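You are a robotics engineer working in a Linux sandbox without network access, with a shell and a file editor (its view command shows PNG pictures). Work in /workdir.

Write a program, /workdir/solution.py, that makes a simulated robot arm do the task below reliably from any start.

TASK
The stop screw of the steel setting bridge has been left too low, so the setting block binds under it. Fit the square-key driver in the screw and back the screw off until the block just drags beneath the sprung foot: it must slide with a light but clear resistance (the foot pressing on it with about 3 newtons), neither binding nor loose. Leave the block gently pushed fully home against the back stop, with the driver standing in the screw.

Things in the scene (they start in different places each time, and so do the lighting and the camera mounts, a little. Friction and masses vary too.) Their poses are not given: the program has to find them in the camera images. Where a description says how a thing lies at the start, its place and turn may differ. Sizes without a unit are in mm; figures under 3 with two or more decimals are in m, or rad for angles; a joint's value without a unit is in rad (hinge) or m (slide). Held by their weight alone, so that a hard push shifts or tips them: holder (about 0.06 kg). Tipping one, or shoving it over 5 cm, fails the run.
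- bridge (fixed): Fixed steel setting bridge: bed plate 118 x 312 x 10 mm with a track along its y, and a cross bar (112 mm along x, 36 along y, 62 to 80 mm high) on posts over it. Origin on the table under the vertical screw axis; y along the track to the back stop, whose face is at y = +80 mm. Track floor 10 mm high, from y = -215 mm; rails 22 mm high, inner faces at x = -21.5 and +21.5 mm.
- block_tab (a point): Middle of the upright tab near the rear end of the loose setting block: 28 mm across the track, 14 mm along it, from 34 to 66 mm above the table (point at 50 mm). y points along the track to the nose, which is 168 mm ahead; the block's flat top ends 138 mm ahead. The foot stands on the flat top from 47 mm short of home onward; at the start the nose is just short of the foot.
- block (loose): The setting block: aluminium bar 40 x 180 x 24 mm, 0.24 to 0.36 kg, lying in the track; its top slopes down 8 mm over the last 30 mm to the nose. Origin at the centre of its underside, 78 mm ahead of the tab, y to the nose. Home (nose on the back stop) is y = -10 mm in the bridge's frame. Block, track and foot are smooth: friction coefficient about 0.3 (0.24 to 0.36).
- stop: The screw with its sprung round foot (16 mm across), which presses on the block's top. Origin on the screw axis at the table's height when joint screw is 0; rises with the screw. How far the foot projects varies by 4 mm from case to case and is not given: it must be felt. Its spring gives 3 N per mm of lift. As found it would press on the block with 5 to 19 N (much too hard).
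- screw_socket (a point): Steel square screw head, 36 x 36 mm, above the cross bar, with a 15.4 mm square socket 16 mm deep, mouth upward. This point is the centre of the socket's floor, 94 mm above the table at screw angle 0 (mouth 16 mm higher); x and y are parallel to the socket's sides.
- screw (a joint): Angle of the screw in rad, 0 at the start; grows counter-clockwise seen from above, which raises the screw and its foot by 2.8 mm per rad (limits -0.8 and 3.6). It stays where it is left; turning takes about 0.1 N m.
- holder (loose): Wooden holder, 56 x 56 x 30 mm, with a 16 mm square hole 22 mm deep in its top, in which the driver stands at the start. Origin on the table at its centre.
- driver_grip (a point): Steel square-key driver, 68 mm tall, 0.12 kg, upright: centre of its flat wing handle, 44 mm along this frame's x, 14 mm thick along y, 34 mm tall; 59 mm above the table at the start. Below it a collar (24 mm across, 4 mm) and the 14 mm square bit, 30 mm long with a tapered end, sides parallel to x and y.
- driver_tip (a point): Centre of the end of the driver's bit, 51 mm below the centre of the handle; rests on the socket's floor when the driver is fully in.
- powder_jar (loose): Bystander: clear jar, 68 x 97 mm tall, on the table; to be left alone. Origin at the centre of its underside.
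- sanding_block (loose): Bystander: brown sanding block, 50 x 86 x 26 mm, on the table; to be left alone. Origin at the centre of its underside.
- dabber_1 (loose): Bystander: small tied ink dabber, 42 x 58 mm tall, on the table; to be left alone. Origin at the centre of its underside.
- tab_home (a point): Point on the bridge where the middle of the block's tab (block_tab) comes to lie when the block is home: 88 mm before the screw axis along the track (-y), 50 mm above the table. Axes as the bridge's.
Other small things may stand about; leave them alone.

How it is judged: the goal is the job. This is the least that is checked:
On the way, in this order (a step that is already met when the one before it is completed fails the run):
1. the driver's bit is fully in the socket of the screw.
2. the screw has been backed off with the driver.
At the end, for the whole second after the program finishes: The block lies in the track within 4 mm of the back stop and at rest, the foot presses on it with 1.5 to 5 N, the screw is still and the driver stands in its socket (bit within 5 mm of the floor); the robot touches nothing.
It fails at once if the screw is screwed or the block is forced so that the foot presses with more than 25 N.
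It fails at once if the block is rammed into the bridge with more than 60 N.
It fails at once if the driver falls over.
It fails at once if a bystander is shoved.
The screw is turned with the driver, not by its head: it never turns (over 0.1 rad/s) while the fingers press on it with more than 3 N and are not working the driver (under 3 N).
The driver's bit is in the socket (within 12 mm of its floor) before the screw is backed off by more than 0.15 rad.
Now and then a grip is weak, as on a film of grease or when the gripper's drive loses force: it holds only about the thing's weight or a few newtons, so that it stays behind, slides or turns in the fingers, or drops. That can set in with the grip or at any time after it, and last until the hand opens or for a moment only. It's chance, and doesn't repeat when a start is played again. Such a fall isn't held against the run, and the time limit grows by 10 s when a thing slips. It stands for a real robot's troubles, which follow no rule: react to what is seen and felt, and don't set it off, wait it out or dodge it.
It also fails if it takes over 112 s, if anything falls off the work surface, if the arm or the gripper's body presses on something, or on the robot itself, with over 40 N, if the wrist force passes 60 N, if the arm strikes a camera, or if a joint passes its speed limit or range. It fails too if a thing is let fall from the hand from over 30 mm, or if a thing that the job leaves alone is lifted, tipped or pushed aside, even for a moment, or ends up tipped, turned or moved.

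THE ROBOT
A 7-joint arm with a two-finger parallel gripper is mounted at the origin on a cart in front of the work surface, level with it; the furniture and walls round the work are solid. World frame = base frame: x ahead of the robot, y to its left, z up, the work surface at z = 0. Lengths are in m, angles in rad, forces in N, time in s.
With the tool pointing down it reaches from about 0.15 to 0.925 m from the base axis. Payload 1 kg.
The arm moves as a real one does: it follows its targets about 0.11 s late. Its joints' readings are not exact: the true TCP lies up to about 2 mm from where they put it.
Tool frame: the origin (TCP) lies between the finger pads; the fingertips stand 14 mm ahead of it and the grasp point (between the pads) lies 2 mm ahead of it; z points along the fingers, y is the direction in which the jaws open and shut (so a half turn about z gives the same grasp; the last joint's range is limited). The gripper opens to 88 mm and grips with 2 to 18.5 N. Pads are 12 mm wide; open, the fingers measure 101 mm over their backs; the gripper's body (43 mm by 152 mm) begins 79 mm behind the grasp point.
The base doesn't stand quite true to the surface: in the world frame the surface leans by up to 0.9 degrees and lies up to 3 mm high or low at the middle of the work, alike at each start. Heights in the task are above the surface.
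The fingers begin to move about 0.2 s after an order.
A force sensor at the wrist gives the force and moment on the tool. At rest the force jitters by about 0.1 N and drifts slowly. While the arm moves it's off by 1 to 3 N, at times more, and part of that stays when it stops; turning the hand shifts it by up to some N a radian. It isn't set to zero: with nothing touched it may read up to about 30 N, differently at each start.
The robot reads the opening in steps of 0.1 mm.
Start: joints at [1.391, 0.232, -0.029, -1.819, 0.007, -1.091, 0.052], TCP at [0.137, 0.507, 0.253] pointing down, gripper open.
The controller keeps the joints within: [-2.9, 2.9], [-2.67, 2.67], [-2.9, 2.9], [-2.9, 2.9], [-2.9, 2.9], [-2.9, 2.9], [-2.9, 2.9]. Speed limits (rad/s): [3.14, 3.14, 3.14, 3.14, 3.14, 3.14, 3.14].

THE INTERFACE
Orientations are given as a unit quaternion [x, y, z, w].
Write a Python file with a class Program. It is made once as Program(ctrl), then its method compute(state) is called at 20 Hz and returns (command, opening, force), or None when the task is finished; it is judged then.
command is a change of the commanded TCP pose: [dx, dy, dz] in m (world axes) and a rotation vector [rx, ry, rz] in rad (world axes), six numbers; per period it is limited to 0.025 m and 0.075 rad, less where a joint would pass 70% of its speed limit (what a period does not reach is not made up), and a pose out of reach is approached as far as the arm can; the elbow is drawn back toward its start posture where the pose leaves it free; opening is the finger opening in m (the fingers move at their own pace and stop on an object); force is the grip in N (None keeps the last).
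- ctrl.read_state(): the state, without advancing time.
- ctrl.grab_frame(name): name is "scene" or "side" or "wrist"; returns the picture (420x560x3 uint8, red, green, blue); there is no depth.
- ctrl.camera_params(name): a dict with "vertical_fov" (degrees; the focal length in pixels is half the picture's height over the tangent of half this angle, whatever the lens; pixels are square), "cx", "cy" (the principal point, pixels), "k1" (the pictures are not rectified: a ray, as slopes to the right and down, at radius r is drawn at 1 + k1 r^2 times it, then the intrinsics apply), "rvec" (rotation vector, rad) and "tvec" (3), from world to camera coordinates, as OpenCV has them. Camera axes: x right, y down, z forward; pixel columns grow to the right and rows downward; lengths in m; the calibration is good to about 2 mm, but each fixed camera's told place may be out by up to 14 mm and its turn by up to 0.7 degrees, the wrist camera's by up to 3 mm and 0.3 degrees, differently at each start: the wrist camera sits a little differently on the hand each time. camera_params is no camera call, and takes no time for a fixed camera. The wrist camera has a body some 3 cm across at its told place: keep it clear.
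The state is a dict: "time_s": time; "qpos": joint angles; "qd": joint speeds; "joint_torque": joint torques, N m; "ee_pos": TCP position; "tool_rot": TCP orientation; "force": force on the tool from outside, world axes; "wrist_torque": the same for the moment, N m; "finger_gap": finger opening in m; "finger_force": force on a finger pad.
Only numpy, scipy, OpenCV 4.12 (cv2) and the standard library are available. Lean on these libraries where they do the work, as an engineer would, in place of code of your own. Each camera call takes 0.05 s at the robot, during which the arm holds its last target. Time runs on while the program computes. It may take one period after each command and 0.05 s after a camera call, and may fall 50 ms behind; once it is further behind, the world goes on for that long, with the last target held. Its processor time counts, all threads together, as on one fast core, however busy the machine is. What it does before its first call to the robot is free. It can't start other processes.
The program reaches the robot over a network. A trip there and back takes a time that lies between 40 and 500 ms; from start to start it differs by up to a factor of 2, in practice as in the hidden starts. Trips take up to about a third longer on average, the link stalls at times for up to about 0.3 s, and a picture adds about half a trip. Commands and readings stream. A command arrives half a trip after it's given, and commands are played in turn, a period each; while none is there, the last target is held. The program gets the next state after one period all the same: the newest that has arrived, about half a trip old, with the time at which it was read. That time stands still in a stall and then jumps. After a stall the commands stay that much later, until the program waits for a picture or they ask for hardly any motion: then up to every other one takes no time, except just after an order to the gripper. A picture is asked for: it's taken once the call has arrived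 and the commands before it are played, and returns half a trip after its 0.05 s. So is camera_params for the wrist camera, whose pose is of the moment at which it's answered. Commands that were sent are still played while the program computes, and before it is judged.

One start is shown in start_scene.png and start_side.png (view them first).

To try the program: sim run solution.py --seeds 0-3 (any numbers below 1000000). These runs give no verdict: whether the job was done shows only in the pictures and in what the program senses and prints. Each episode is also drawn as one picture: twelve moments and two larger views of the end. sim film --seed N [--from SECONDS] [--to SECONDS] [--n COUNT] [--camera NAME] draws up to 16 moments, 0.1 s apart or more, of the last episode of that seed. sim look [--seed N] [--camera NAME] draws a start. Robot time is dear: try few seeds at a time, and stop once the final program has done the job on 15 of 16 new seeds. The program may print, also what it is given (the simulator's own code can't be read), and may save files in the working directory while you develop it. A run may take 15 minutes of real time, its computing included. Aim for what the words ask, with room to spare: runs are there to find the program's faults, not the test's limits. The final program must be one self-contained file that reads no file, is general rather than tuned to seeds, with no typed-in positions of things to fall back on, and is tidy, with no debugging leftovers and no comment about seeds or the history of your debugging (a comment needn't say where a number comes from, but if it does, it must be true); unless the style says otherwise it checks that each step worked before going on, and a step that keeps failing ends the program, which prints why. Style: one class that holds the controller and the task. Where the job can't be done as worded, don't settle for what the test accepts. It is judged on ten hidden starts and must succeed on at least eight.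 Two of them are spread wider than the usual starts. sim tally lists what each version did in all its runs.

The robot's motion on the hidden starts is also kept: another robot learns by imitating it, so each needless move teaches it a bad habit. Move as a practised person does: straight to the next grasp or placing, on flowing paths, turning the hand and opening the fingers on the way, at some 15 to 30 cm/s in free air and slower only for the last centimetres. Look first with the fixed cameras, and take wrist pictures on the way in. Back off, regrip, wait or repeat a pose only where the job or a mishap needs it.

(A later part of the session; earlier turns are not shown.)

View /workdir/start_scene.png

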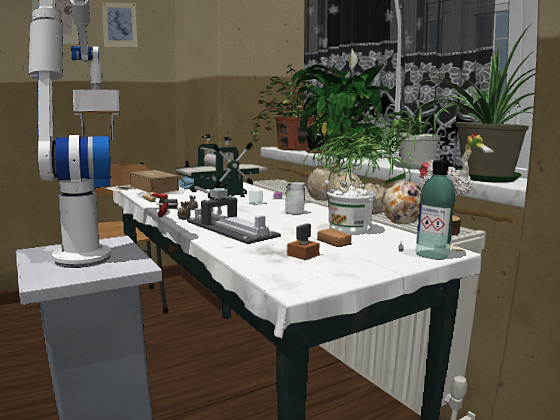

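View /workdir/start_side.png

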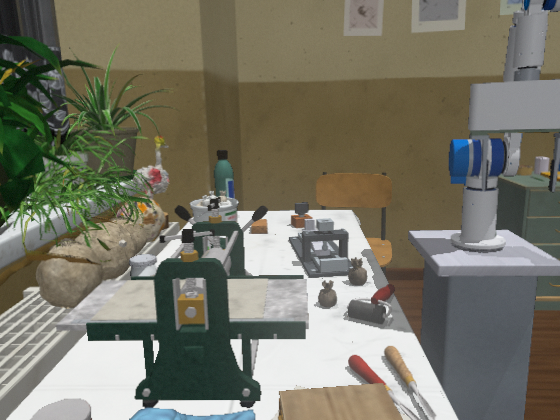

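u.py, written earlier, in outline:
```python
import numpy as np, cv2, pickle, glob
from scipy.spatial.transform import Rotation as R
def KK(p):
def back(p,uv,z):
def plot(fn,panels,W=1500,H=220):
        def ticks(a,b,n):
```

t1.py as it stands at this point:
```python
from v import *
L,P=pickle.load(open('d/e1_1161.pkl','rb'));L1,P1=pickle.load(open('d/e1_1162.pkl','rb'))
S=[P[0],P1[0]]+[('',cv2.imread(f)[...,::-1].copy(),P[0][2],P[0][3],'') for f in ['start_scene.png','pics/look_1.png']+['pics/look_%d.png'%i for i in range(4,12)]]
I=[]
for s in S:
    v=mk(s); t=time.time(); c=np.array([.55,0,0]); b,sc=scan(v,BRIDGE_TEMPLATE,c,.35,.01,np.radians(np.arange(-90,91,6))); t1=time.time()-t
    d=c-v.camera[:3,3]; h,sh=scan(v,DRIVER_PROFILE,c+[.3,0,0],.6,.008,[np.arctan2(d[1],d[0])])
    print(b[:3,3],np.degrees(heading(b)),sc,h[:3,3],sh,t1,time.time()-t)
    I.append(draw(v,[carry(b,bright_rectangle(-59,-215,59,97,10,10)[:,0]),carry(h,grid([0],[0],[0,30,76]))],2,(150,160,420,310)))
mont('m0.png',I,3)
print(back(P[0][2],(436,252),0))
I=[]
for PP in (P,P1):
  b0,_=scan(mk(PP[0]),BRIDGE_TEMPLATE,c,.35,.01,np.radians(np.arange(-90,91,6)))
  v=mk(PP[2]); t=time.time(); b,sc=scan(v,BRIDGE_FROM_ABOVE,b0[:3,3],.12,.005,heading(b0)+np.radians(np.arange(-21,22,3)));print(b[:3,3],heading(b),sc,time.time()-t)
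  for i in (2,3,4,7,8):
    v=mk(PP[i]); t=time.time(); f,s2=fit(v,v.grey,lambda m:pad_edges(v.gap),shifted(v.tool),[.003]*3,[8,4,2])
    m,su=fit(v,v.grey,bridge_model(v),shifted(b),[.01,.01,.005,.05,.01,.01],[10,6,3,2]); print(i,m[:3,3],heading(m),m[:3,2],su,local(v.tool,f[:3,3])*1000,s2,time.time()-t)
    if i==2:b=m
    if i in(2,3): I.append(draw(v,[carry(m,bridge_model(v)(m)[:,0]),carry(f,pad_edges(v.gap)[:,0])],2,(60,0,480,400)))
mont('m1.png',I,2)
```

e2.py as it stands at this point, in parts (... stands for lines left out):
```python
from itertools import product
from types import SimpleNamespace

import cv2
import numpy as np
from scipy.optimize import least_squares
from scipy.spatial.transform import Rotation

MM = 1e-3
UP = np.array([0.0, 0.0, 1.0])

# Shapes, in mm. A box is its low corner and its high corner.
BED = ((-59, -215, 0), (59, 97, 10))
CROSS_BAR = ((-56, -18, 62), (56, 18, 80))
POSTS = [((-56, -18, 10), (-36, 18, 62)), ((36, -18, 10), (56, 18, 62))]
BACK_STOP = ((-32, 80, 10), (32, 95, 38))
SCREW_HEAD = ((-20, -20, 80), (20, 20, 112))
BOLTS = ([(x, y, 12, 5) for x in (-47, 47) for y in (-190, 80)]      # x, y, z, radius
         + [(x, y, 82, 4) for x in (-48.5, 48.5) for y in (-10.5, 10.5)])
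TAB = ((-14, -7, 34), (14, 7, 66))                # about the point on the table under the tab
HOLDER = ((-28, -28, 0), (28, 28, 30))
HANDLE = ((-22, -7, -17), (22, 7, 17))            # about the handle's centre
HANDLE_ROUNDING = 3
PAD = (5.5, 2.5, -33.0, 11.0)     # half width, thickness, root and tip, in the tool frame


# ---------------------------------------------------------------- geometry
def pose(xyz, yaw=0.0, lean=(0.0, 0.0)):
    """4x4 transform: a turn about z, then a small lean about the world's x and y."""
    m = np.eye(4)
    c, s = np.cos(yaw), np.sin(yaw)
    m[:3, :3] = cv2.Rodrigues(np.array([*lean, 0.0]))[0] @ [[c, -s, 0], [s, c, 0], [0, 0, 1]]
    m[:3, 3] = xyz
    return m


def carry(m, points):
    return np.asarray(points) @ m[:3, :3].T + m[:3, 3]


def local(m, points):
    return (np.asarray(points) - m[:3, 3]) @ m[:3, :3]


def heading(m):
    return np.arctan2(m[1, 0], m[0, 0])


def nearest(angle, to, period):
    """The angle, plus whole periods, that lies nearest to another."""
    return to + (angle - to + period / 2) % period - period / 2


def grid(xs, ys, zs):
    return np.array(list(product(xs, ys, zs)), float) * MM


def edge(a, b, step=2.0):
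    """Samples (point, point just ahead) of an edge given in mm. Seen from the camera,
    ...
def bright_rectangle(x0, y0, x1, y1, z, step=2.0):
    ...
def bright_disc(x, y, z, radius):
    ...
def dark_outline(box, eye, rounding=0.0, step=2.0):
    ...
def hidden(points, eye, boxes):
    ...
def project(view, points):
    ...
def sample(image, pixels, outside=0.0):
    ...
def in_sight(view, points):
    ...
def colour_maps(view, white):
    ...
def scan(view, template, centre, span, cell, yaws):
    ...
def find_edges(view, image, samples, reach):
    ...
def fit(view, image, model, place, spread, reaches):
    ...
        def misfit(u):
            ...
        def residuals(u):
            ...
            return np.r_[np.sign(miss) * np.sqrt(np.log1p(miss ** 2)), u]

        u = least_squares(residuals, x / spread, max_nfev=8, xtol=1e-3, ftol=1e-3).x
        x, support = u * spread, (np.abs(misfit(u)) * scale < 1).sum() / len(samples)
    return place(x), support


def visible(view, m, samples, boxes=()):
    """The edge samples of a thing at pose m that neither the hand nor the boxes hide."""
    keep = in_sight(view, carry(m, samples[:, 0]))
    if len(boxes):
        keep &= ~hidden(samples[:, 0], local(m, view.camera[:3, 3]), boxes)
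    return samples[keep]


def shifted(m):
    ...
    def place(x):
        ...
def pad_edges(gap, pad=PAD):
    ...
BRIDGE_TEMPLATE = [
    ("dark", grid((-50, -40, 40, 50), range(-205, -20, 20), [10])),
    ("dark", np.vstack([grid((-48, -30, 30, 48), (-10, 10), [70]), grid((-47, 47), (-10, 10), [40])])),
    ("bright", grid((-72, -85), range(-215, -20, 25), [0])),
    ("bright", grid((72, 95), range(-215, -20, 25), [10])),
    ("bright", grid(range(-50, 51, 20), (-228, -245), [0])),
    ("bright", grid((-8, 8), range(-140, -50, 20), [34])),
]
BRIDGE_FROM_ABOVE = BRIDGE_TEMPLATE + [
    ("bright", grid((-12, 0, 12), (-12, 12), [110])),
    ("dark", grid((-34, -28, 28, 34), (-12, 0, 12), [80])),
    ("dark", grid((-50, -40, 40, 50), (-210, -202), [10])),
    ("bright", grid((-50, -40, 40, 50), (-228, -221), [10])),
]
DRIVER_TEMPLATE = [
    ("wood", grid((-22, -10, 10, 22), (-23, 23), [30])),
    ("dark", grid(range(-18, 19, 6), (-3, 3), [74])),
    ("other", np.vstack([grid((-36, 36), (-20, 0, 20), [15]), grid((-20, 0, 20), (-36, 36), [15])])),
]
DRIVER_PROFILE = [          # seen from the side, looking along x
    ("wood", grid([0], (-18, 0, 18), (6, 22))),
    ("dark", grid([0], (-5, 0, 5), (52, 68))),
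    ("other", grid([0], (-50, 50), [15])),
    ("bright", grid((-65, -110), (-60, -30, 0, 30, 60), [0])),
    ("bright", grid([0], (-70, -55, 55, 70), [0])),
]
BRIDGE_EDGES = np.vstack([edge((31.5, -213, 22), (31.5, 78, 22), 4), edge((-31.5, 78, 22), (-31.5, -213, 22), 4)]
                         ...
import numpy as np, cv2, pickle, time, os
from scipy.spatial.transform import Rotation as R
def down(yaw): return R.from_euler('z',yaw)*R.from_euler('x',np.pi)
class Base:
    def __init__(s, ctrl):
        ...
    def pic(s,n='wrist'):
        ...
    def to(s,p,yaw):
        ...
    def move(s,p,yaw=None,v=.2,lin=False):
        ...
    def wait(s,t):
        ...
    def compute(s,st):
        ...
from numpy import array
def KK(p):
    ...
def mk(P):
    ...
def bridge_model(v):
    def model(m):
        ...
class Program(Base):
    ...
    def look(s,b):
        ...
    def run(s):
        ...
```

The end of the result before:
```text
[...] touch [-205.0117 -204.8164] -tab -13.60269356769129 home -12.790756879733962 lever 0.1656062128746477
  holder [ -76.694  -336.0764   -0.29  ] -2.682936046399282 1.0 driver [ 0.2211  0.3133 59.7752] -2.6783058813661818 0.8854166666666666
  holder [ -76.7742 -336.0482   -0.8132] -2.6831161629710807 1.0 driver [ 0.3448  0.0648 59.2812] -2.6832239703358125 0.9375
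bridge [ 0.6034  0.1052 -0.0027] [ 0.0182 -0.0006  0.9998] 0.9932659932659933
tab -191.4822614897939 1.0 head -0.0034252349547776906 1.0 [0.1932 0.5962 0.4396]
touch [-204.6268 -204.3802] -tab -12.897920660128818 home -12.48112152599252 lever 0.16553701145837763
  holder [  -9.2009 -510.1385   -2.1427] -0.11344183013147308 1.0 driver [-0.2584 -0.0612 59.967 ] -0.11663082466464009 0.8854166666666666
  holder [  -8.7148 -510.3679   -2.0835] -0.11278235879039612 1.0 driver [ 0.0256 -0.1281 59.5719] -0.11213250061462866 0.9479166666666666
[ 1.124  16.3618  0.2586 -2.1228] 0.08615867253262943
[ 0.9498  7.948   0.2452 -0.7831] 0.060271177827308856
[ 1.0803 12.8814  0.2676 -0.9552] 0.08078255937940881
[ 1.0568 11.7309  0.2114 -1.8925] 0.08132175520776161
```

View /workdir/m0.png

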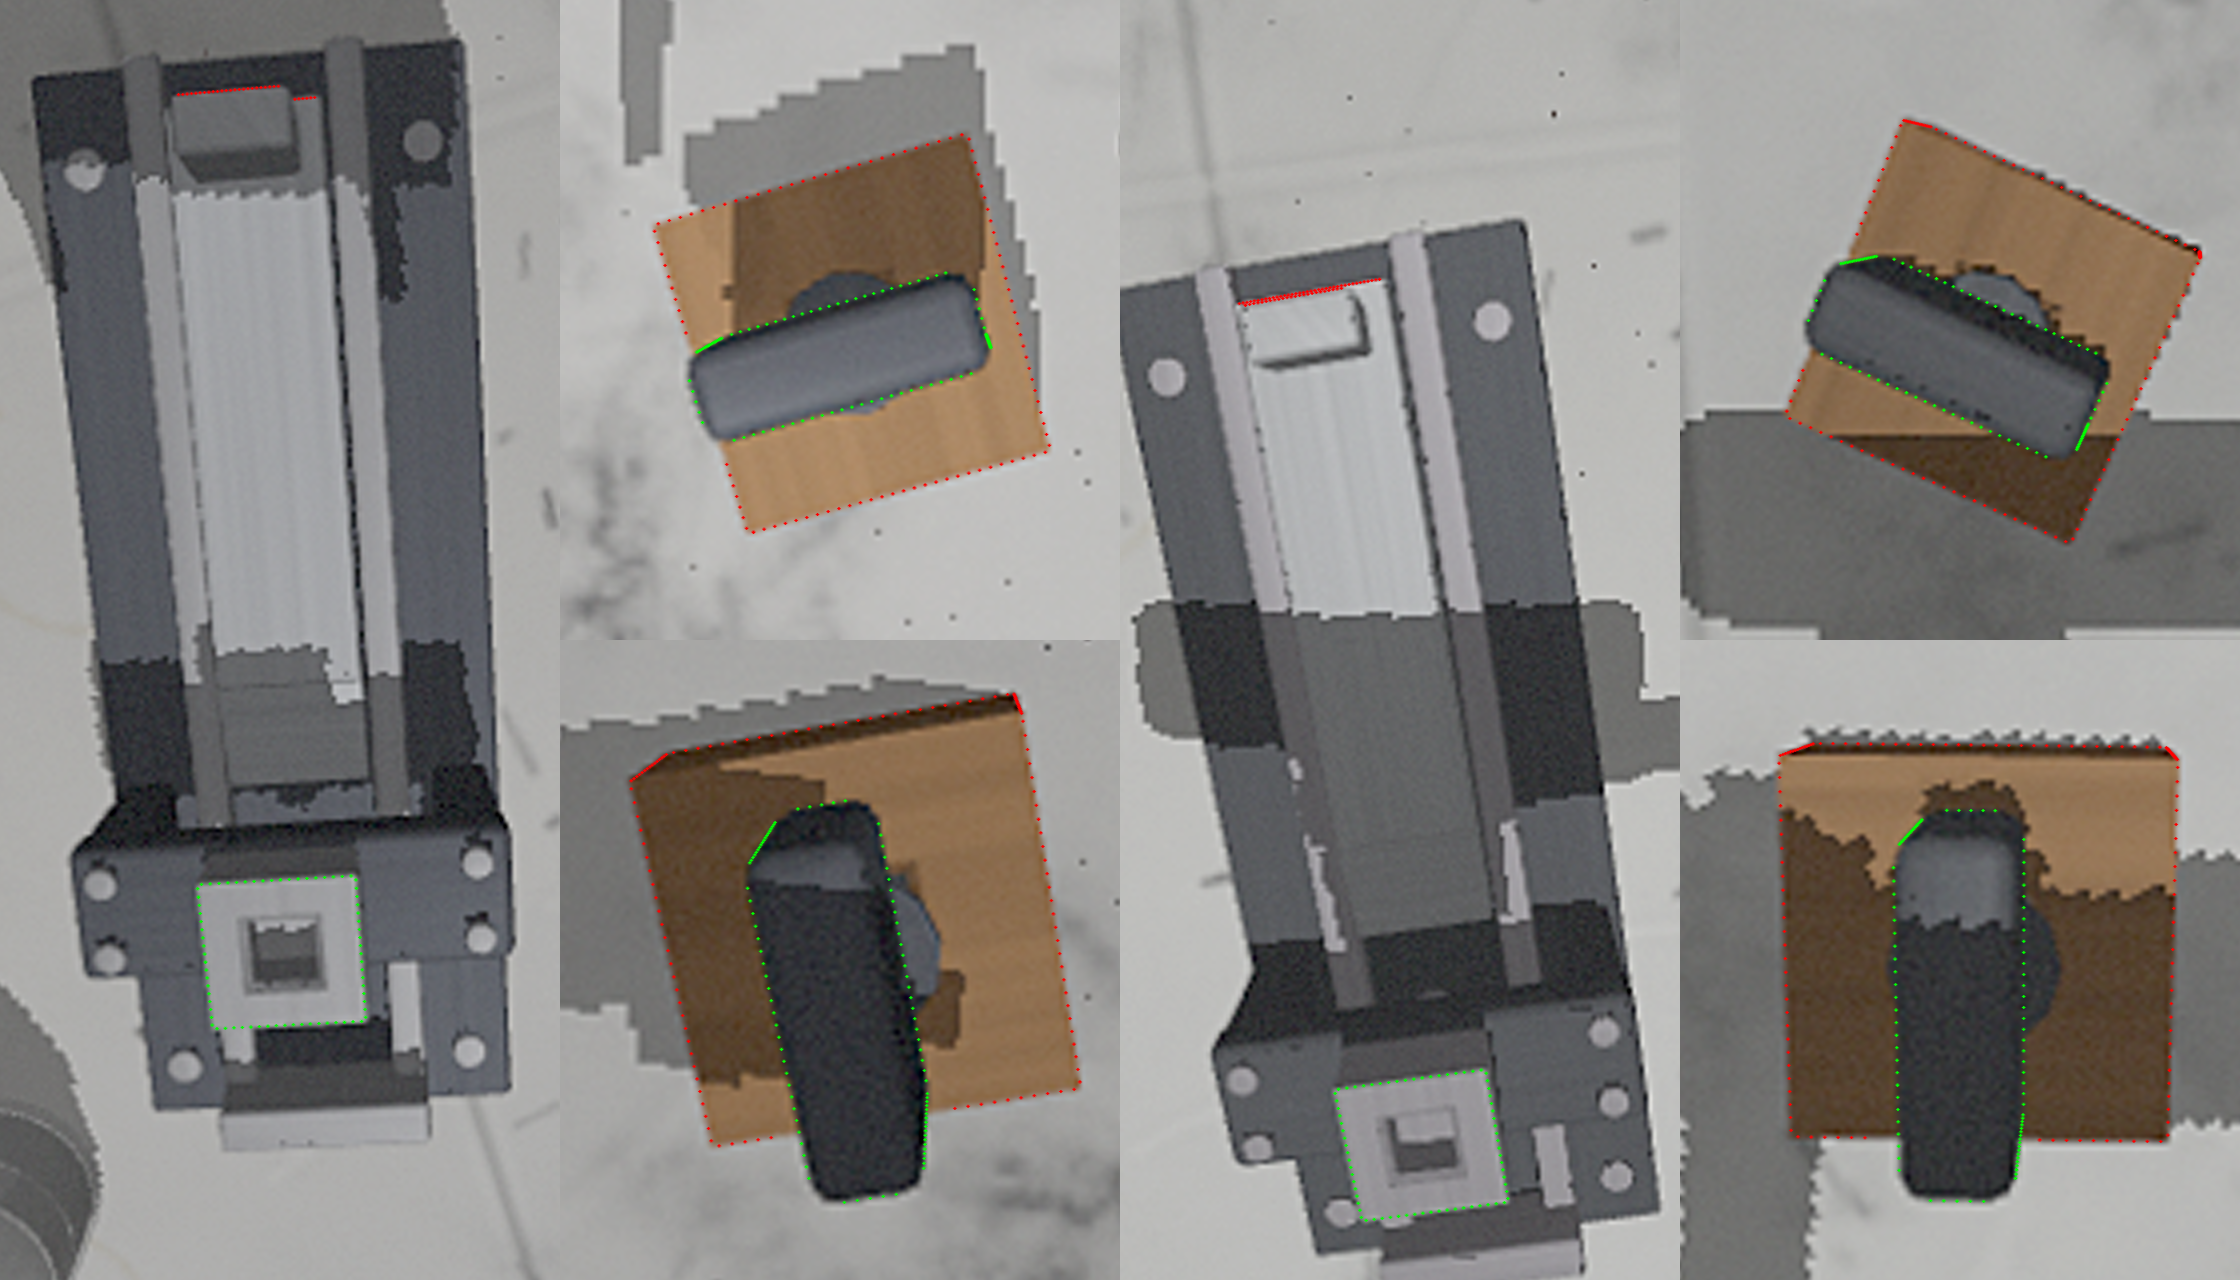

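```bash
cd /workdir; cat > ctl.txt <<'E'


class Program:
    """The task runs as a generator that yields one command per period.

    Hand poses are tool poses flipped so that z points up. The commanded hand pose, aim,
    is kept as (x, y, z, yaw, lean about x, lean about y)."""

    def __init__(self, ctrl):
        self.ctrl = ctrl
        self.state = ctrl.read_state()
        self.aim = self.coordinates(self.hand())
        self.opening = FULLY_OPEN
        self.lens = {}
        self.mount = None           # wrist camera in the tool frame
        self.bridge = None
        self.holder = None
        self.held = None            # the driver's handle in the hand
        self.socket_yaw = 0.0       # the socket's turn on the bridge at screw angle 0
        self.screw = 0.0
        self.tab_y = None           # the tab along the track
        self.free_drag = None       # what the block takes to slide clear of the foot
        self.trace = []             # readings of the present push
        self.script = self.run()

    def compute(self, state):
        self.state = state
        if self.trace is not None:
            self.trace.append(state)
        try:
            return next(self.script), self.opening, GRIP
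        except StopIteration:
            return None
        except RuntimeError as reason:
            print(f"Stopped: {reason}")
            return None

    def run(self):
        scene = self.look("scene")
        yield from self.find_bridge(scene)
        foot = yield from self.feel_binding()
        print(f"As found, the foot would press with {foot:.1f} N.")
        yield from self.fit_driver(self.holder_in_scene(scene))
        for attempt in range(3):
            if attempt:
                yield from self.regrip_driver(self.off_tab())
            yield from self.turn_screw(self.screw + (foot - FOOT_WANTED) / (SPRING * PITCH))
            foot = yield from self.slide_home()
            print(f"Screw at {self.screw:.2f} rad: the drag means {foot:.1f} N under the foot.")
            if abs(foot - FOOT_WANTED) <= FOOT_TOLERANCE:
                break
        yield from self.glide(*self.off_tab())
        yield from self.settle()
        if abs(foot - FOOT_WANTED) > FOOT_TOLERANCE:
            raise RuntimeError("the drag is still wrong after three settings of the screw")
        if abs(self.tab_y - TAB_HOME) > 2.5 * MM:
            raise RuntimeError(f"the block stopped {(TAB_HOME - self.tab_y) / MM:.1f} mm short of home")
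        print("The block is home.")

    # ------------------------------------------------------------ moving
    def hand(self):
        m = pose(self.state["ee_pos"])
        m[:3, :3] = Rotation.from_quat(self.state["tool_rot"]).as_matrix()
        return m @ FLIP

    @staticmethod
    def coordinates(m):
        """A hand pose as an aim, with the yaw that the last joint can reach."""
        axis = np.cross(UP, m[:3, 2])
        lean = axis[:2] / np.sinc(np.arccos(min(m[2, 2], 1.0)) / np.pi)
        yaw = heading(pose((0, 0, 0), 0.0, -lean) @ m)
        return np.r_[m[:3, 3], nearest(yaw, bearing(m[:3, 3]), 2 * np.pi), lean]

    def step(self, aim):
        old, new = (pose(a[:3], a[3], a[4:])[:3, :3] for a in (self.aim, aim))
        command = np.r_[aim[:3] - self.aim[:3], Rotation.from_matrix(new @ old.T).as_rotvec()]
        self.aim = aim
        return command

    def glide(self, *legs, stop=None):
        """Move through the legs as one flowing path. If stop() comes true, slow down to a
        halt on the path and return False."""
        start = last = self.aim
        plan, end = [], 0.0
        for leg in legs:
            goal = self.coordinates(leg.to)
            change = goal - last
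            way = np.linalg.norm(change[:3])
            swing = bearing(goal) - bearing(last)
            turn = max(np.linalg.norm(change[3:]), 0.75 * abs(change[3] - swing))
            duration = max(way / leg.speed, turn / TURN_RATE, np.sqrt(7 * way), np.sqrt(1.2 * turn), PERIOD)
            begin = max(end - min(leg.overlap, 0.7 * duration), 0.0)
            plan.append((begin, duration, change, leg.opening))
            last, end = goal, max(end, begin + duration)
        t, pace, stopping = 0.0, 1.0, False
        while t < end and pace > 0:
            t += PERIOD * pace
            aim = start.copy()
            for begin, duration, change, opening in plan:
                aim += change * ease((t - begin) / duration)
                if opening is not None and t > begin:
                    self.opening = opening
            yield self.step(aim)
            stopping = stopping or (stop is not None and stop())
            pace -= 0.2 * stopping
        return not stopping

    def pause(self, seconds):
        for _ in range(round(seconds / PERIOD)):
            yield np.zeros(6)

    def wait_for(self, condition, timeout):
        for _ in range(round(timeout / PERIOD)):
            if condition():
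                return True
            yield np.zeros(6)
        return False

    def settle(self):
        """Wait until the readings show the hand at its aim."""
        def arrived():
            error = self.coordinates(self.hand()) - self.aim
            return np.linalg.norm(error[:3]) < 1.5 * MM and abs(error[3]) < 0.015
        yield from self.wait_for(arrived, 1.0)

    def on_track(self, y, z):
        """The hand over the track, its jaws across it and its camera to the rear."""
        return self.bridge @ pose((0, y, z), -np.pi / 2)

    def raised(self, height):
        return pose(self.aim[:3] + height * self.bridge[:3, 2], self.aim[3], self.aim[4:])

    def grasp_pose(self, handle):
        """Of the two grasps on the handle, the one with the less turning of the hand."""
        options = [handle @ pose((0, 0, GRASP_POINT), turn) for turn in (0.0, np.pi)]

        def cost(m):
            aim = self.coordinates(m)
            return abs(aim[3] - self.aim[3]) + 10 * (abs(aim[3] - bearing(aim)) > WRIST_RANGE)
        return min(options, key=cost)

    # ------------------------------------------------------------ looking
    def look(self, name):
        rgb = self.ctrl.grab_frame(name)
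        self.state = self.ctrl.read_state()
        tool = self.hand() @ FLIP
        if name not in self.lens:
            self.lens[name] = self.ctrl.camera_params(name)
        told = self.lens[name]
        camera = pose(told["tvec"])
        camera[:3, :3] = Rotation.from_rotvec(told["rvec"]).as_matrix()
        camera = np.linalg.inv(camera)
        if name == "wrist":
            if self.mount is None:
                self.state = self.ctrl.read_state()
                self.mount = np.linalg.inv(self.hand() @ FLIP) @ camera
            camera = tool @ self.mount
        grey = cv2.cvtColor(rgb, cv2.COLOR_RGB2GRAY).astype(np.float32)
        return SimpleNamespace(
            rgb=rgb, grey=cv2.GaussianBlur(grey, (3, 3), 0.6), camera=camera, tool=tool,
            gap=self.state["finger_gap"], centre=np.array([told["cx"], told["cy"]]), k1=told["k1"],
            focal=len(rgb) / 2 / np.tan(np.radians(told["vertical_fov"]) / 2))

    def wrist_look(self):
        yield from self.pause(0.15)
        return self.look("wrist")

    def correct_mount(self, view):
        """Shift the wrist camera's told place so that the pads appear where they are."""
        pads, support = fit(view, view.grey, lambda m: pad_edges(view.gap), shifted(view.tool),
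                            [3 * MM] * 3, [8, 4, 2])
        if support < 0.5:
            raise RuntimeError("the finger pads are not seen in the wrist picture")
        self.mount[:3, 3] -= local(view.tool, pads[:3, 3])
        view.camera = view.tool @ self.mount

    @staticmethod
    def fit_bridge(view, guess, spread, reaches, boxes=()):
        def model(m):
            outline = dark_outline(BED, local(m, view.camera[:3, 3]), step=8)
            return visible(view, m, np.vstack([BRIDGE_EDGES, outline]),
                           [CROSS_BAR, *POSTS, BACK_STOP, SCREW_HEAD, *boxes])
        return fit(view, view.grey, model, shifted(guess), spread, reaches)

    def head_yaw(self, view, around, boxes=()):
        """The turn of the screw's square head on the bridge, within 45 degrees of around."""
        def model(m):
            return visible(view, m, bright_rectangle(-18, -18, 18, 18, 110), boxes)
        head = best_of(view, view.grey, model, [self.bridge @ pose((0, 0, PITCH * self.screw), around + a)
                                                for a in np.radians(np.arange(-45, 45, 3))])
        head, support = fit(view, view.grey, model, shifted(head), [0.5 * MM] * 3 + [0.1], [2, 2])
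        if support < 0.4:
            raise RuntimeError("the screw's head is not seen")
        return nearest(heading(np.linalg.inv(self.bridge) @ head), around, np.pi / 2)

    def find_tab(self, view):
        def model(m):
            rear = np.vstack([edge((-12, -7, 66), (12, -7, 66), 1), edge((-19, -12, 34), (19, -12, 34), 1)])
            return visible(view, m, rear, [TAB])
        tab = best_of(view, view.grey, model,
                      [self.bridge @ pose((0, y, 0)) for y in np.arange(-205, -160, 1.5) * MM])
        tab, support = fit(view, view.grey, model, lambda x: tab @ pose((0, x[0], 0)), [3 * MM], [2, 2])
        if support < 0.3:
            raise RuntimeError("the block's tab is not seen")
        return local(self.bridge, tab[:3, 3])[1]

    def find_bridge(self, scene):
        """Place the bridge roughly from the scene picture, then exactly from above."""
        guess, score = scan(scene, BRIDGE_TEMPLATE, WORK_CENTRE, 0.35, 0.01, np.radians(np.arange(-90, 91, 6)))
        if score < 0.6:
            raise RuntimeError("the bridge is not seen in the scene picture")
        scene.bridge = self.bridge = guess
        for attempt in range(3):
            yield from self.glide(Leg(self.on_track(-0.05, 0.24 + 0.02 * attempt)))
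            view = yield from self.wrist_look()
            self.correct_mount(view)
            guess, _ = scan(view, BRIDGE_FROM_ABOVE, guess[:3, 3], 0.14, 0.005,
                            heading(guess) + np.radians(np.arange(-24, 25, 3)))
            self.bridge = guess
            found, support = self.fit_bridge(view, guess, [0.01, 0.01, 0.005, 0.05, 0.02, 0.02], [10, 6, 3, 2])
            landmarks = carry(found, np.array([(0, -215, 10), (0, 0, 110)]) * MM)
            if support > 0.78 and in_sight(view, landmarks).all():
                self.bridge = found
                self.socket_yaw = self.head_yaw(view, 0.0)
                self.tab_y = self.find_tab(view)
                return
        raise RuntimeError("the bridge does not match in the wrist picture")

    def holder_in_scene(self, scene):
        """Where the holder is, after turning the scene camera to agree on the bridge."""
        eye = scene.camera[:3, 3]
        middle = (0, -0.06, 0.02)
        turn, _ = Rotation.align_vectors([carry(self.bridge, middle) - eye], [carry(scene.bridge, middle) - eye])
        scene.camera[:3, :3] = turn.as_matrix() @ scene.camera[:3, :3]
        centre = WORK_CENTRE + (0.3, 0, self.bridge[2, 3])
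        holder, score = scan(scene, DRIVER_PROFILE, centre, 0.6, 0.008, [bearing(WORK_CENTRE - eye)])
        if score < 0.6:
            raise RuntimeError("the driver is not seen in the scene picture")
        return holder[:3, 3]

    def on_table(self, point, yaw=0.0):
        return self.bridge @ pose(local(self.bridge, point) * (1, 1, 0), yaw - heading(self.bridge))

    @staticmethod
    def handle_model(view):
        def model(m):
            return visible(view, m, dark_outline(HANDLE, local(m, view.camera[:3, 3]), HANDLE_ROUNDING, 1.5))
        return model

    def driver_in_holder(self, view, near):
        """The pose of the handle of the driver standing in the holder, or None."""
        guess, _ = scan(view, DRIVER_TEMPLATE, near, 0.13, 0.003, np.radians(np.arange(-180, 0, 6)))
        red, _, blue = cv2.split(cv2.GaussianBlur(view.rgb.astype(np.float32), (3, 3), 0.6))

        def model(m):
            return visible(view, m, dark_outline(HOLDER, local(m, view.camera[:3, 3])), [HANDLE_IN_HOLDER])
        holder, support = fit(view, 150 * blue / (red + 4), model,
                              shifted(self.on_table(guess[:3, 3], heading(guess))),
                              [5 * MM, 5 * MM, 2 * MM, 0.2], [10, 5, 2, 2])
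        self.holder = holder[:3, 3]
        handle, share = fit(view, red, self.handle_model(view), shifted(holder @ pose((0, 0, 0.059))),
                            [1.5 * MM, 1.5 * MM, 0.3 * MM, 0.1], [6, 3, 2])
        return handle if support > 0.7 and share > 0.55 else None

    # ------------------------------------------------------------ the block
    def behind_tab(self, height):
        return self.on_track(self.tab_y - FINGER_TO_TAB - RUN_UP, height)

    def off_tab(self):
        """Legs that draw the fingers back from the tab and lift them over it."""
        y = min(local(self.bridge, self.aim[:3])[1], self.tab_y - FINGER_TO_TAB) - 8 * MM
        return [Leg(self.on_track(y, PUSH_HEIGHT)), Leg(self.on_track(y, 0.105), overlap=0.1)]

    def resistance(self):
        """The push so far: where the tab was and how hard it was to move, for the readings
        in contact with it. The wrist's moment is far steadier than its force, so the push is
        taken from that; the friction due to the fingers' own downward load is left out."""
        place, force, moment = (np.array([s[key] for s in self.trace]) for key in ("ee_pos", "force", "wrist_torque"))
        place = local(self.bridge, place)
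        y = place[:, 1] + FINGER_TO_TAB
        level = np.abs(place[:, 2] - PUSH_HEIGHT) < 4 * MM
        free = level & (y < self.tab_y - 2 * MM) & (np.arange(len(y)) <= np.argmax(np.where(level, y, -1)))
        if free.sum() < 3:
            return np.zeros(0), np.zeros(0)
        push, load = -moment @ self.bridge[:3, 0] / LEVER, force @ self.bridge[:3, 2]
        drag = push - np.median(push[free]) - FRICTION * (load - np.median(load[free]))
        ahead = level & (y > self.tab_y + MM) & (np.arange(len(y)) <= np.argmax(np.where(level, y, -1)))
        return y[ahead], drag[ahead]

    def push(self, speed_at, done):
        """Push the tab along the track until done(y, drag); returns the readings."""
        self.trace = [self.state]
        y, speed = local(self.bridge, self.aim[:3])[1], 0.0
        while True:
            speed += np.clip(speed_at(y + FINGER_TO_TAB) - speed, -0.004, 0.004)
            y += speed * PERIOD
            yield self.step(self.coordinates(self.on_track(y, PUSH_HEIGHT)))
            places, drags = self.resistance()
            if len(drags) >= 3 and done(places, drags):
                return places, drags
            if y + FINGER_TO_TAB > TAB_HOME + 0.02 or drags[-1:].sum() > 20:
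                yield from self.glide(*self.off_tab())
                raise RuntimeError("the block does not slide as it should")

    def end_push(self):
        """Take in the readings that were still on their way, and note where the block lies."""
        places, drags = self.resistance()
        self.tab_y, self.trace = places.max(), None
        return places, drags

    def feel_binding(self):
        """Slide the block up to the foot. The further down the nose's slope the foot is met,
        the harder it would press on the flat top; returns that force."""
        def binds(places, drags):
            return drags[-2:].min() > np.median(drags) + 0.8 or places[-1] > TAB_AT_CREST

        yield from self.glide(Leg(self.behind_tab(0.125), opening=PUSH_OPENING),
                              Leg(self.behind_tab(PUSH_HEIGHT), speed=0.08, overlap=0.4))
        yield from self.push(lambda y: 0.018 if y < TAB_AT_CREST - 0.026 else 0.010, binds)
        yield from self.glide(self.off_tab()[0])
        return 0

E
python - <<'E'
from u import *
L,P=pickle.load(open('d/e1_1161.pkl','rb'))
print([(round(l['time_s'],2),round(l['finger_gap']*1000,1),round(l['finger_force'],1)) for l in L if 15.8<l['time_s']<17.6])
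# press handle knob
a,b=P[0][2],P[1][2]
for uv in [(263,212)]:
    for z in (.15,.2,.25): print(back(b,uv,z), back(a,(249,146),z))
E
```

```text
[(15.84, 87.9, 0.0), (15.89, 87.9, 0.0), (15.93, 87.9, 0.0), (15.99, 87.9, 0.0), (16.04, 87.9, 0.0), (16.09, 87.9, 0.0), (16.14, 87.9, 0.0), (16.19, 87.9, 0.0), (16.24, 87.9, 0.0), (16.29, 87.9, 0.0), (16.34, 87.9, 0.0), (16.39, 87.9, 0.0), (16.4, 87.9, 0.0), (16.47, 87.9, 0.0), (16.53, 85.8, 0.0), (16.58, 79.1, 0.0), (16.62, 72.2, 0.0), (16.68, 61.7, 0.0), (16.74, 50.9, 0.0), (16.79, 41.6, 0.0), (16.83, 33.8, 0.0), (16.89, 22.9, 0.0), (16.93, 15.1, 0.0), (16.98, 6.3, 0.0), (17.03, 2.1, 0.0), (17.09, 0.6, 0.0), (17.14, 0.5, 0.0), (17.19, 0.5, 0.0), (17.23, 0.5, 0.0), (17.27, 0.5, 0.0), (17.33, 0.5, 0.0), (17.38, 0.5, 0.0), (17.42, 0.5, 0.0), (17.47, 0.5, 0.0), (17.52, 0.5, 0.0)]
[0.5708 0.289  0.15  ] [1.2294 1.4322 0.15  ]
[0.5533 0.4844 0.2   ] [0.8985 0.8065 0.2   ]
[0.5358 0.6797 0.25  ] [0.5676 0.1808 0.25  ]
```

```bash
cd /workdir; python - <<'E'
v=open('vis.txt').read(); c=open('ctl.txt').read()
c=c[:c.index('    # ------------------------------------------------------------ the block')]
c=c.replace('''        foot = yield from self.feel_binding()
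        print(f"As found, the foot would press with {foot:.1f} N.")
        yield from self.fit_driver(self.holder_in_scene(scene))
''','''        self.holder = self.holder_in_scene(scene)
        yield from self.feel_for_foot()
        yield from self.glide(*self.off_tab(), Leg(self.over_holder(), overlap=0.35, opening=GRASP_OPENING))
        foot = self.foot_as_found()
        print(f"As found, the foot would press with {foot:.1f} N.")
        yield from self.fit_driver()
''').replace("self.regrip_driver(self.off_tab())","self.regrip_driver(*self.off_tab())").replace("turn / TURN_RATE","turn / leg.rate").replace("self.trace = []             # readings of the present push","self.trace = None           # readings of the present push").replace("        self.bridge = None\n","        self.bridge = None\n        self.handle_yaw = None      # the handle's turn on the bridge, squarely in the socket at angle 0\n")
c+='''    # ------------------------------------------------------------ the block
    def behind_tab(self, height):
        return self.on_track(self.tab_y - FINGER_TO_TAB - RUN_UP, height)

    def off_tab(self):
        """Legs that draw the fingers back from the tab and lift them over it."""
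        y = local(self.bridge, [self.aim[:3], self.state["ee_pos"]])[:, 1].min() - 6 * MM
        return [Leg(self.on_track(y, PUSH_HEIGHT)), Leg(self.on_track(y, 0.13), overlap=0.1)]

    def resistance(self):
        """The push so far: the tab's places and the drag at each. The wrist's moment is far
        steadier than its force, so the drag is taken from that. The friction due to the
        fingers' own downward load on the block is left out."""
        place, force, moment = (np.array([s[key] for s in self.trace])
                                for key in ("ee_pos", "force", "wrist_torque"))
        place = local(self.bridge, place)
        y = place[:, 1] + FINGER_TO_TAB
        forward = np.abs(place[:, 2] - PUSH_HEIGHT) < 4 * MM
        forward[np.argmax(np.where(forward, y, -np.inf)) + 1:] = False
        free, touching = forward & (y < self.tab_y - 2 * MM), forward & (y > self.tab_y + MM)
        if not free.any():
            return np.zeros(0), np.zeros(0)
        push, load = -moment @ self.bridge[:3, 0] / LEVER, force @ self.bridge[:3, 2]
        drag = push - np.median(push[free]) - FRICTION * (load - np.median(load[free]))
        return y[touching], drag[touching]

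    def push(self, speed_at, done):
        """Push the tab along the track at speed_at(its place) until done(places, drags)."""
        self.trace = [self.state]
        y, speed = local(self.bridge, self.aim[:3])[1], 0.0
        while True:
            speed += np.clip(speed_at(y + FINGER_TO_TAB) - speed, -0.004, 0.004)
            y += speed * PERIOD
            yield self.step(self.coordinates(self.on_track(y, PUSH_HEIGHT)))
            places, drags = self.resistance()
            if len(drags) >= 3 and done(places, drags):
                return
            if y + FINGER_TO_TAB > TAB_HOME + 0.025 or (drags > 22).any():
                yield from self.glide(*self.off_tab())
                raise RuntimeError("the block does not slide as it should")

    def end_push(self):
        """The whole push's readings; notes where the block has come to lie."""
        places, drags = self.resistance()
        self.tab_y, self.trace = places.max(), None
        return places, drags

    def feel_for_foot(self):
        """Slide the block on until the slope of its nose meets the foot."""
        def binds(places, drags):
            return drags[-2:].min() > np.median(drags) + 0.7 or places[-1] > TAB_AT_CREST

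        yield from self.glide(Leg(self.behind_tab(0.135), opening=PUSH_OPENING),
                              Leg(self.behind_tab(PUSH_HEIGHT), speed=0.1, overlap=0.55))
        yield from self.push(lambda y: 0.018 if y < TAB_AT_CREST - 0.026 else 0.010, binds)

    def foot_as_found(self):
        """The lower on the slope the foot was met, the harder it would press on the flat top."""
        places, drags = self.end_push()
        on_slope = places < TAB_AT_CREST - 3 * MM
        places, drags = places[on_slope] / MM, drags[on_slope]
        if len(places) < 8 or drags.max() < np.median(drags) + 0.5:
            raise RuntimeError("the foot was not felt on the block's nose")
        free_drag, met, _ = least_squares(
            lambda x: np.r_[x[0] + x[2] * np.maximum(places - x[1], 0) - drags, x[2] - SLOPE_STIFFNESS],
            [np.median(drags), places[-1] - (drags[-1] - np.median(drags)) / SLOPE_STIFFNESS, SLOPE_STIFFNESS],
            loss="soft_l1", f_scale=0.15).x
        self.free_drag = free_drag
        return SPRING * SLOPE * (TAB_AT_CREST - FOOT_LEAD - met * MM)

    def foot_from_drag(self, places, drags):
        """The foot's force from the drag on the flat top, where it adds friction both above
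        and below the block; None until enough of the flat has passed under it."""
        flat = (places > TAB_AT_CREST + 4 * MM) & (places < TAB_HOME - 1.5 * MM)
        if flat.sum() < 5 or np.ptp(places[flat]) < 6 * MM:
            return None
        return (np.median(drags[flat]) - self.free_drag) / (2 * FRICTION)

    def slide_home(self):
        """Leave the driver and try the block under the foot. If it drags as it should, push it
        on against the back stop. Returns the foot's force."""
        foot = None

        def done(places, drags):
            nonlocal foot
            if foot is None:
                foot = self.foot_from_drag(places, drags)
            if foot is not None and abs(foot - FOOT_WANTED) > FOOT_TOLERANCE:
                return True
            return places[-1] > TAB_HOME - 4 * MM and drags[-2:].min() > np.median(drags) + 2

        def speed_at(y):
            return 0.007 if y > TAB_HOME - 4 * MM else 0.014 if foot is None else 0.025

        yield from self.release()
        clear = self.raised(0.05)
        yield from self.glide(Leg(clear),
                              Leg(self.behind_tab(0.18), overlap=0.2, opening=PUSH_OPENING),
                              Leg(self.behind_tab(PUSH_HEIGHT), speed=0.12, overlap=0.5))
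        yield from self.push(speed_at, done)
        if foot is None:
            yield from self.glide(*self.off_tab())
            raise RuntimeError("no track is left to feel the drag on")
        return foot

    # ------------------------------------------------------------ the driver
    def over_holder(self):
        """The hand where its camera looks down on the holder."""
        return self.on_table(self.holder, bearing(self.holder) - np.pi / 4) @ pose((-0.03, 0, 0.155))

    def holding(self):
        return abs(self.state["finger_gap"] - HANDLE_THICKNESS) < 2.5 * MM

    def grasp(self, handle):
        """Come down on the handle and close on it; returns whether it is held."""
        hand = self.grasp_pose(handle)
        yield from self.glide(Leg(hand @ pose((0, 0, 0.04)), opening=GRASP_OPENING),
                              Leg(hand, speed=0.08, overlap=0.3))
        self.opening = 0.0
        self.held = pose((0, 0, -GRASP_POINT))
        yield from self.wait_for(lambda: self.state["finger_gap"] < HANDLE_THICKNESS + 1.5 * MM
                                 and self.state["finger_force"] > 0.5 * GRIP, 1.5)
        return self.holding()

    def release(self):
        self.opening = GRASP_OPENING
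        if not (yield from self.wait_for(lambda: self.state["finger_gap"] > HANDLE_THICKNESS + 4 * MM, 2.0)):
            raise RuntimeError("the fingers do not open")

    def in_socket(self, lift=0.0, turn=0.0):
        """The hand that holds the driver in the socket, or lift above its floor."""
        handle = self.bridge @ pose((0, 0, HANDLE_SEATED + PITCH * self.screw + lift),
                                    self.handle_yaw + self.screw + turn)
        return handle @ np.linalg.inv(self.held)

    def fit_driver(self):
        """Take the driver from the holder and seat it in the socket."""
        for attempt in range(4):
            if attempt:
                yield from self.glide(Leg(self.raised(0.04), opening=GRASP_OPENING),
                                      Leg(self.over_holder(), overlap=0.3))
            handle = self.driver_in_holder((yield from self.wrist_look()), self.holder)
            if handle is None or not (yield from self.grasp(handle)):
                continue
            self.handle_yaw = nearest(self.socket_yaw, -np.pi / 2, np.pi / 2)
            hover = self.in_socket(HOVER)
            climb = hover[2, 3] - self.aim[2]
            if not (yield from self.glide(Leg(self.raised(climb)), Leg(hover, overlap=0.5),
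                                          stop=lambda: not self.holding())):
                print("The driver slipped from the fingers.")
                continue
            if (yield from self.insert()):
                return
        raise RuntimeError("the driver could not be brought into the socket")

    def insert(self):
        for _ in range(3):
            view = yield from self.wrist_look()
            if not self.holding():
                return False
            top = (HANDLE_SEATED + HOVER) / MM
            driver = [((-10, -25, top - 22), (10, 25, top + 18))]
            found, support = self.fit_bridge(view, self.bridge, [2 * MM] * 3 + [0.005] * 3, [5, 3, 2], driver)
            print('hover', local(self.bridge, found[:3, 3]) / MM, support)
            if support > 0.5:
                self.bridge = found
            yield from self.glide(Leg(self.in_socket(SOCKET_DEPTH + 4 * MM), speed=0.05))
            depth = yield from self.press_down()
            print('depth', depth)
            if depth > SOCKET_DEPTH - 4 * MM:
                return True
            yield from self.glide(Leg(self.in_socket(HOVER)))
        raise RuntimeError("the bit does not enter the socket")

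    def press_down(self):
        """Lower the driver until it is stopped; returns how deep its tip is in the socket."""
        floor = self.in_socket()
        lift = local(floor, self.aim[:3])[2]
        readings = []
        while True:
            at = local(floor, self.state["ee_pos"])[2]
            readings.append(self.state["force"][2])
            if len(readings) > 10 and min(readings[-2:]) - np.median(readings[4:10]) > 3 or at < -6 * MM:
                return SOCKET_DEPTH - at
            lift = max(lift - 0.018 * PERIOD, min(at - 9 * MM, lift))
            yield self.step(self.coordinates(self.in_socket(lift)))

    def turn_screw(self, angle):
        """Turn the screw to the angle, taking up the bit's play in the socket first."""
        play = np.sign(angle - self.screw) * PLAY
        seated = local(self.in_socket(), self.state["ee_pos"])[2]
        ease_off = self.in_socket(seated - MM)
        self.screw = angle
        yield from self.glide(Leg(ease_off), Leg(self.in_socket(seated - MM, play), rate=0.6, overlap=0.15))
        yield from self.settle()

    def regrip_driver(self, *legs):
        raise RuntimeError("regrip")
        yield
'''
v=v.replace("from itertools","from collections import namedtuple\nfrom itertools")
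v=v.replace('''UP = np.array([0.0, 0.0, 1.0])
''','''UP = np.array([0.0, 0.0, 1.0])
FLIP = np.diag([1.0, -1.0, -1.0, 1.0])

# The robot.
PERIOD = 0.05
FULLY_OPEN, GRASP_OPENING, PUSH_OPENING = 0.088, 0.040, 0.006
GRIP = 18.0
GRASP_POINT = 2 * MM
WRIST_RANGE = 2.7           # the hand's yaw, either way from straight out from the base
LEVER = 0.168               # from the wrist sensor down to where the fingers meet the tab
WORK_CENTRE = np.array([0.55, 0.0, 0.0])      # middle of the reach, about which things are sought

# The block and the foot.
FOOT_WANTED, FOOT_TOLERANCE = 3.0, 0.8
SPRING = 3000.0
FRICTION = 0.3
SLOPE = 8 / 30
SLOPE_STIFFNESS = 0.65      # N more drag for each mm that the slope goes under the foot
FOOT_LEAD = 0.5 * MM        # the round foot meets the slope a little ahead of its axis
TAB_HOME = -88 * MM
TAB_AT_CREST = -138 * MM    # the tab's place when the flat top reaches the screw axis
FINGER_TO_TAB = 12.6 * MM   # from the TCP to the middle of the tab that the fingers push
PUSH_HEIGHT = 60 * MM
RUN_UP = 7 * MM

# The screw and the driver.
PITCH = 2.8 * MM
PLAY = 0.106                # rad that the 14 mm bit turns freely each way in the 15.4 mm socket
SOCKET_DEPTH = 16 * MM
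HANDLE_SEATED = 145 * MM    # height of the handle's centre with the bit on the socket's floor
HANDLE_THICKNESS = 14 * MM
HOVER = SOCKET_DEPTH + 18 * MM

# One stretch of a path: the hand's goal, mean speed (m/s) and turn rate (rad/s), the seconds
# by which it begins before the path so far has ended, and a finger opening ordered then.
Leg = namedtuple("Leg", "to speed rate overlap opening", defaults=(0.19, 0.9, 0.0, None))
''').replace("HANDLE_ROUNDING = 3\n","HANDLE_ROUNDING = 3\nHANDLE_IN_HOLDER = ((-24, -9, 40), (24, 9, 78))\n")
v=v.replace('''def grid(xs''','''def bearing(point):
    return np.arctan2(point[1], point[0])


def ease(u, ramp=0.35):
    """Share of a move done at share u of its time: smooth ramps about a steady speed."""
    u = min(max(u, 0.0), 1.0)
    if u > 0.5:
        return 1 - ease(1 - u, ramp)
    rising = min(u, ramp)
    return (rising / 2 - ramp / (2 * np.pi) * np.sin(np.pi * rising / ramp) + u - rising) / (1 - ramp)


def grid(xs''').replace('''def visible(view''','''def best_of(view, image, model, poses):
    """Of the poses, the one at which the edge model best meets edges in the picture."""
    def merit(m):
        samples = model(m)
        if len(samples) < 8:
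            return 0.0
        return np.clip(find_edges(view, image, carry(m, samples), 1.5)[2], 0, 0.15).mean()
    return max(poses, key=merit)


def visible(view''')
c=c.replace('''                yield from self.regrip_driver(*self.off_tab())
''','''                yield from self.regrip_driver(*self.off_tab())
''').replace('''        yield from self.settle()
        if abs(foot''','''        yield from self.settle()
        self.end_push()
        if abs(foot''')
open('solution.py','w').write('"""Set the bridge\'s stop screw so that the block just drags, and leave the block home."""\n'+v+c)
E
cat > tail.txt <<'E'


import pickle, os
_P = Program
class Program(_P):
    def __init__(s, ctrl):
        s.L=[]; s.V=[]; s.T=[]; super().__init__(ctrl)
    def look(s,n):
        v=super().look(n); s.V.append(v); v.t=s.state['time_s']; v.b=s.bridge; return v
    def end_push(s):
        r=super().end_push(); s.T.append(r); print('push', s.tab_y, s.free_drag and s.foot_from_drag(*r)); return r
    def compute(s,st):
        g=s.script; names=[]
        while g is not None and hasattr(g,'gi_code'): names.append(g.gi_code.co_name); g=g.gi_yieldfrom
        s.L.append(dict(st,aim=s.aim.copy(),tag='/'.join(names[1:]),opening=s.opening))
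        r=None
        try: r=super().compute(st)
        finally:
            if r is None: pickle.dump((s.L,s.V,s.T,s.bridge),open('d/r_%d.pkl'%os.getpid(),'wb')); print('log',os.getpid())
        return r
E
cat solution.py tail.txt > dev.py; sim run dev.py --seeds 2-5
```

```text
seed 2: ran (32.92 s, 0.1 s of it while the program computed)
  peaks (forces smoothed over 0.04 s; joint_speed as a share of its limit): {'wrist_N': 27.14, 'joint_speed': 0.38}
  printed:
    push -0.15355342460108357 None
    As found, the foot would press with 15.1 N.
    hover [ 0.70870994 -0.37352754 -0.18255505] 0.9823008849557522
    depth 0.01597925866781569
    Screw at 1.44 rad: the drag means 2.4 N under the foot.
    push -0.0877215733882016 2.4079454268278973
    The block is home.
    log 1623
seed 3: ran (31.45 s, 0.1 s of it while the program computed)
  peaks (forces smoothed over 0.04 s; joint_speed as a share of its limit): {'wrist_N': 30.14, 'joint_speed': 0.4}
  printed:
    push -0.14317691970631027 None
    As found, the foot would press with 7.5 N.
    hover [ 0.3698105   0.05166968 -0.66610308] 0.995475113122172
    depth 0.015548642467825164
    Screw at 0.54 rad: the drag means 2.4 N under the foot.
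    push -0.08814733758587118 2.5110132848149953
    The block is home.
    log 1622
seed 4: ran (33.37 s, 0.08 s of it while the program computed)
  peaks (forces smoothed over 0.04 s; joint_speed as a share of its limit): {'wrist_N': 30.36, 'joint_speed': 0.37}
  printed:
    push -0.14873081609560082 None
    As found, the foot would press with 12.6 N.
    hover [ 0.94187682 -0.03077049  0.16717888] 1.0
    depth 0.015385091424438637
    Screw at 1.14 rad: the drag means 2.7 N under the foot.
    push -0.08784685764890007 2.6058176331017475
    The block is home.
    log 1624
seed 5: ran (31.47 s, 0.1 s of it while the program computed)
  peaks (forces smoothed over 0.04 s; joint_speed as a share of its limit): {'wrist_N': 21.59, 'joint_speed': 0.43}
  printed:
    push -0.14744201057897613 None
    As found, the foot would press with 10.2 N.
    hover [ 0.48690606 -0.07123032 -0.39367708] 0.9953917050691244
    depth 0.01432456652897592
    Screw at 0.86 rad: the drag means 2.4 N under the foot.
    push -0.0880893584553701 2.3278370010732314
    The block is home.
    log 1625
seed 2 drawn, picture: /workdir/pics/film_12_2.png
seed 3 drawn, picture: /workdir/pics/film_12_3.png
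seed 4 drawn, picture: /workdir/pics/film_12_4.png
seed 5 drawn, picture: /workdir/pics/film_12_5.png
4 run
```

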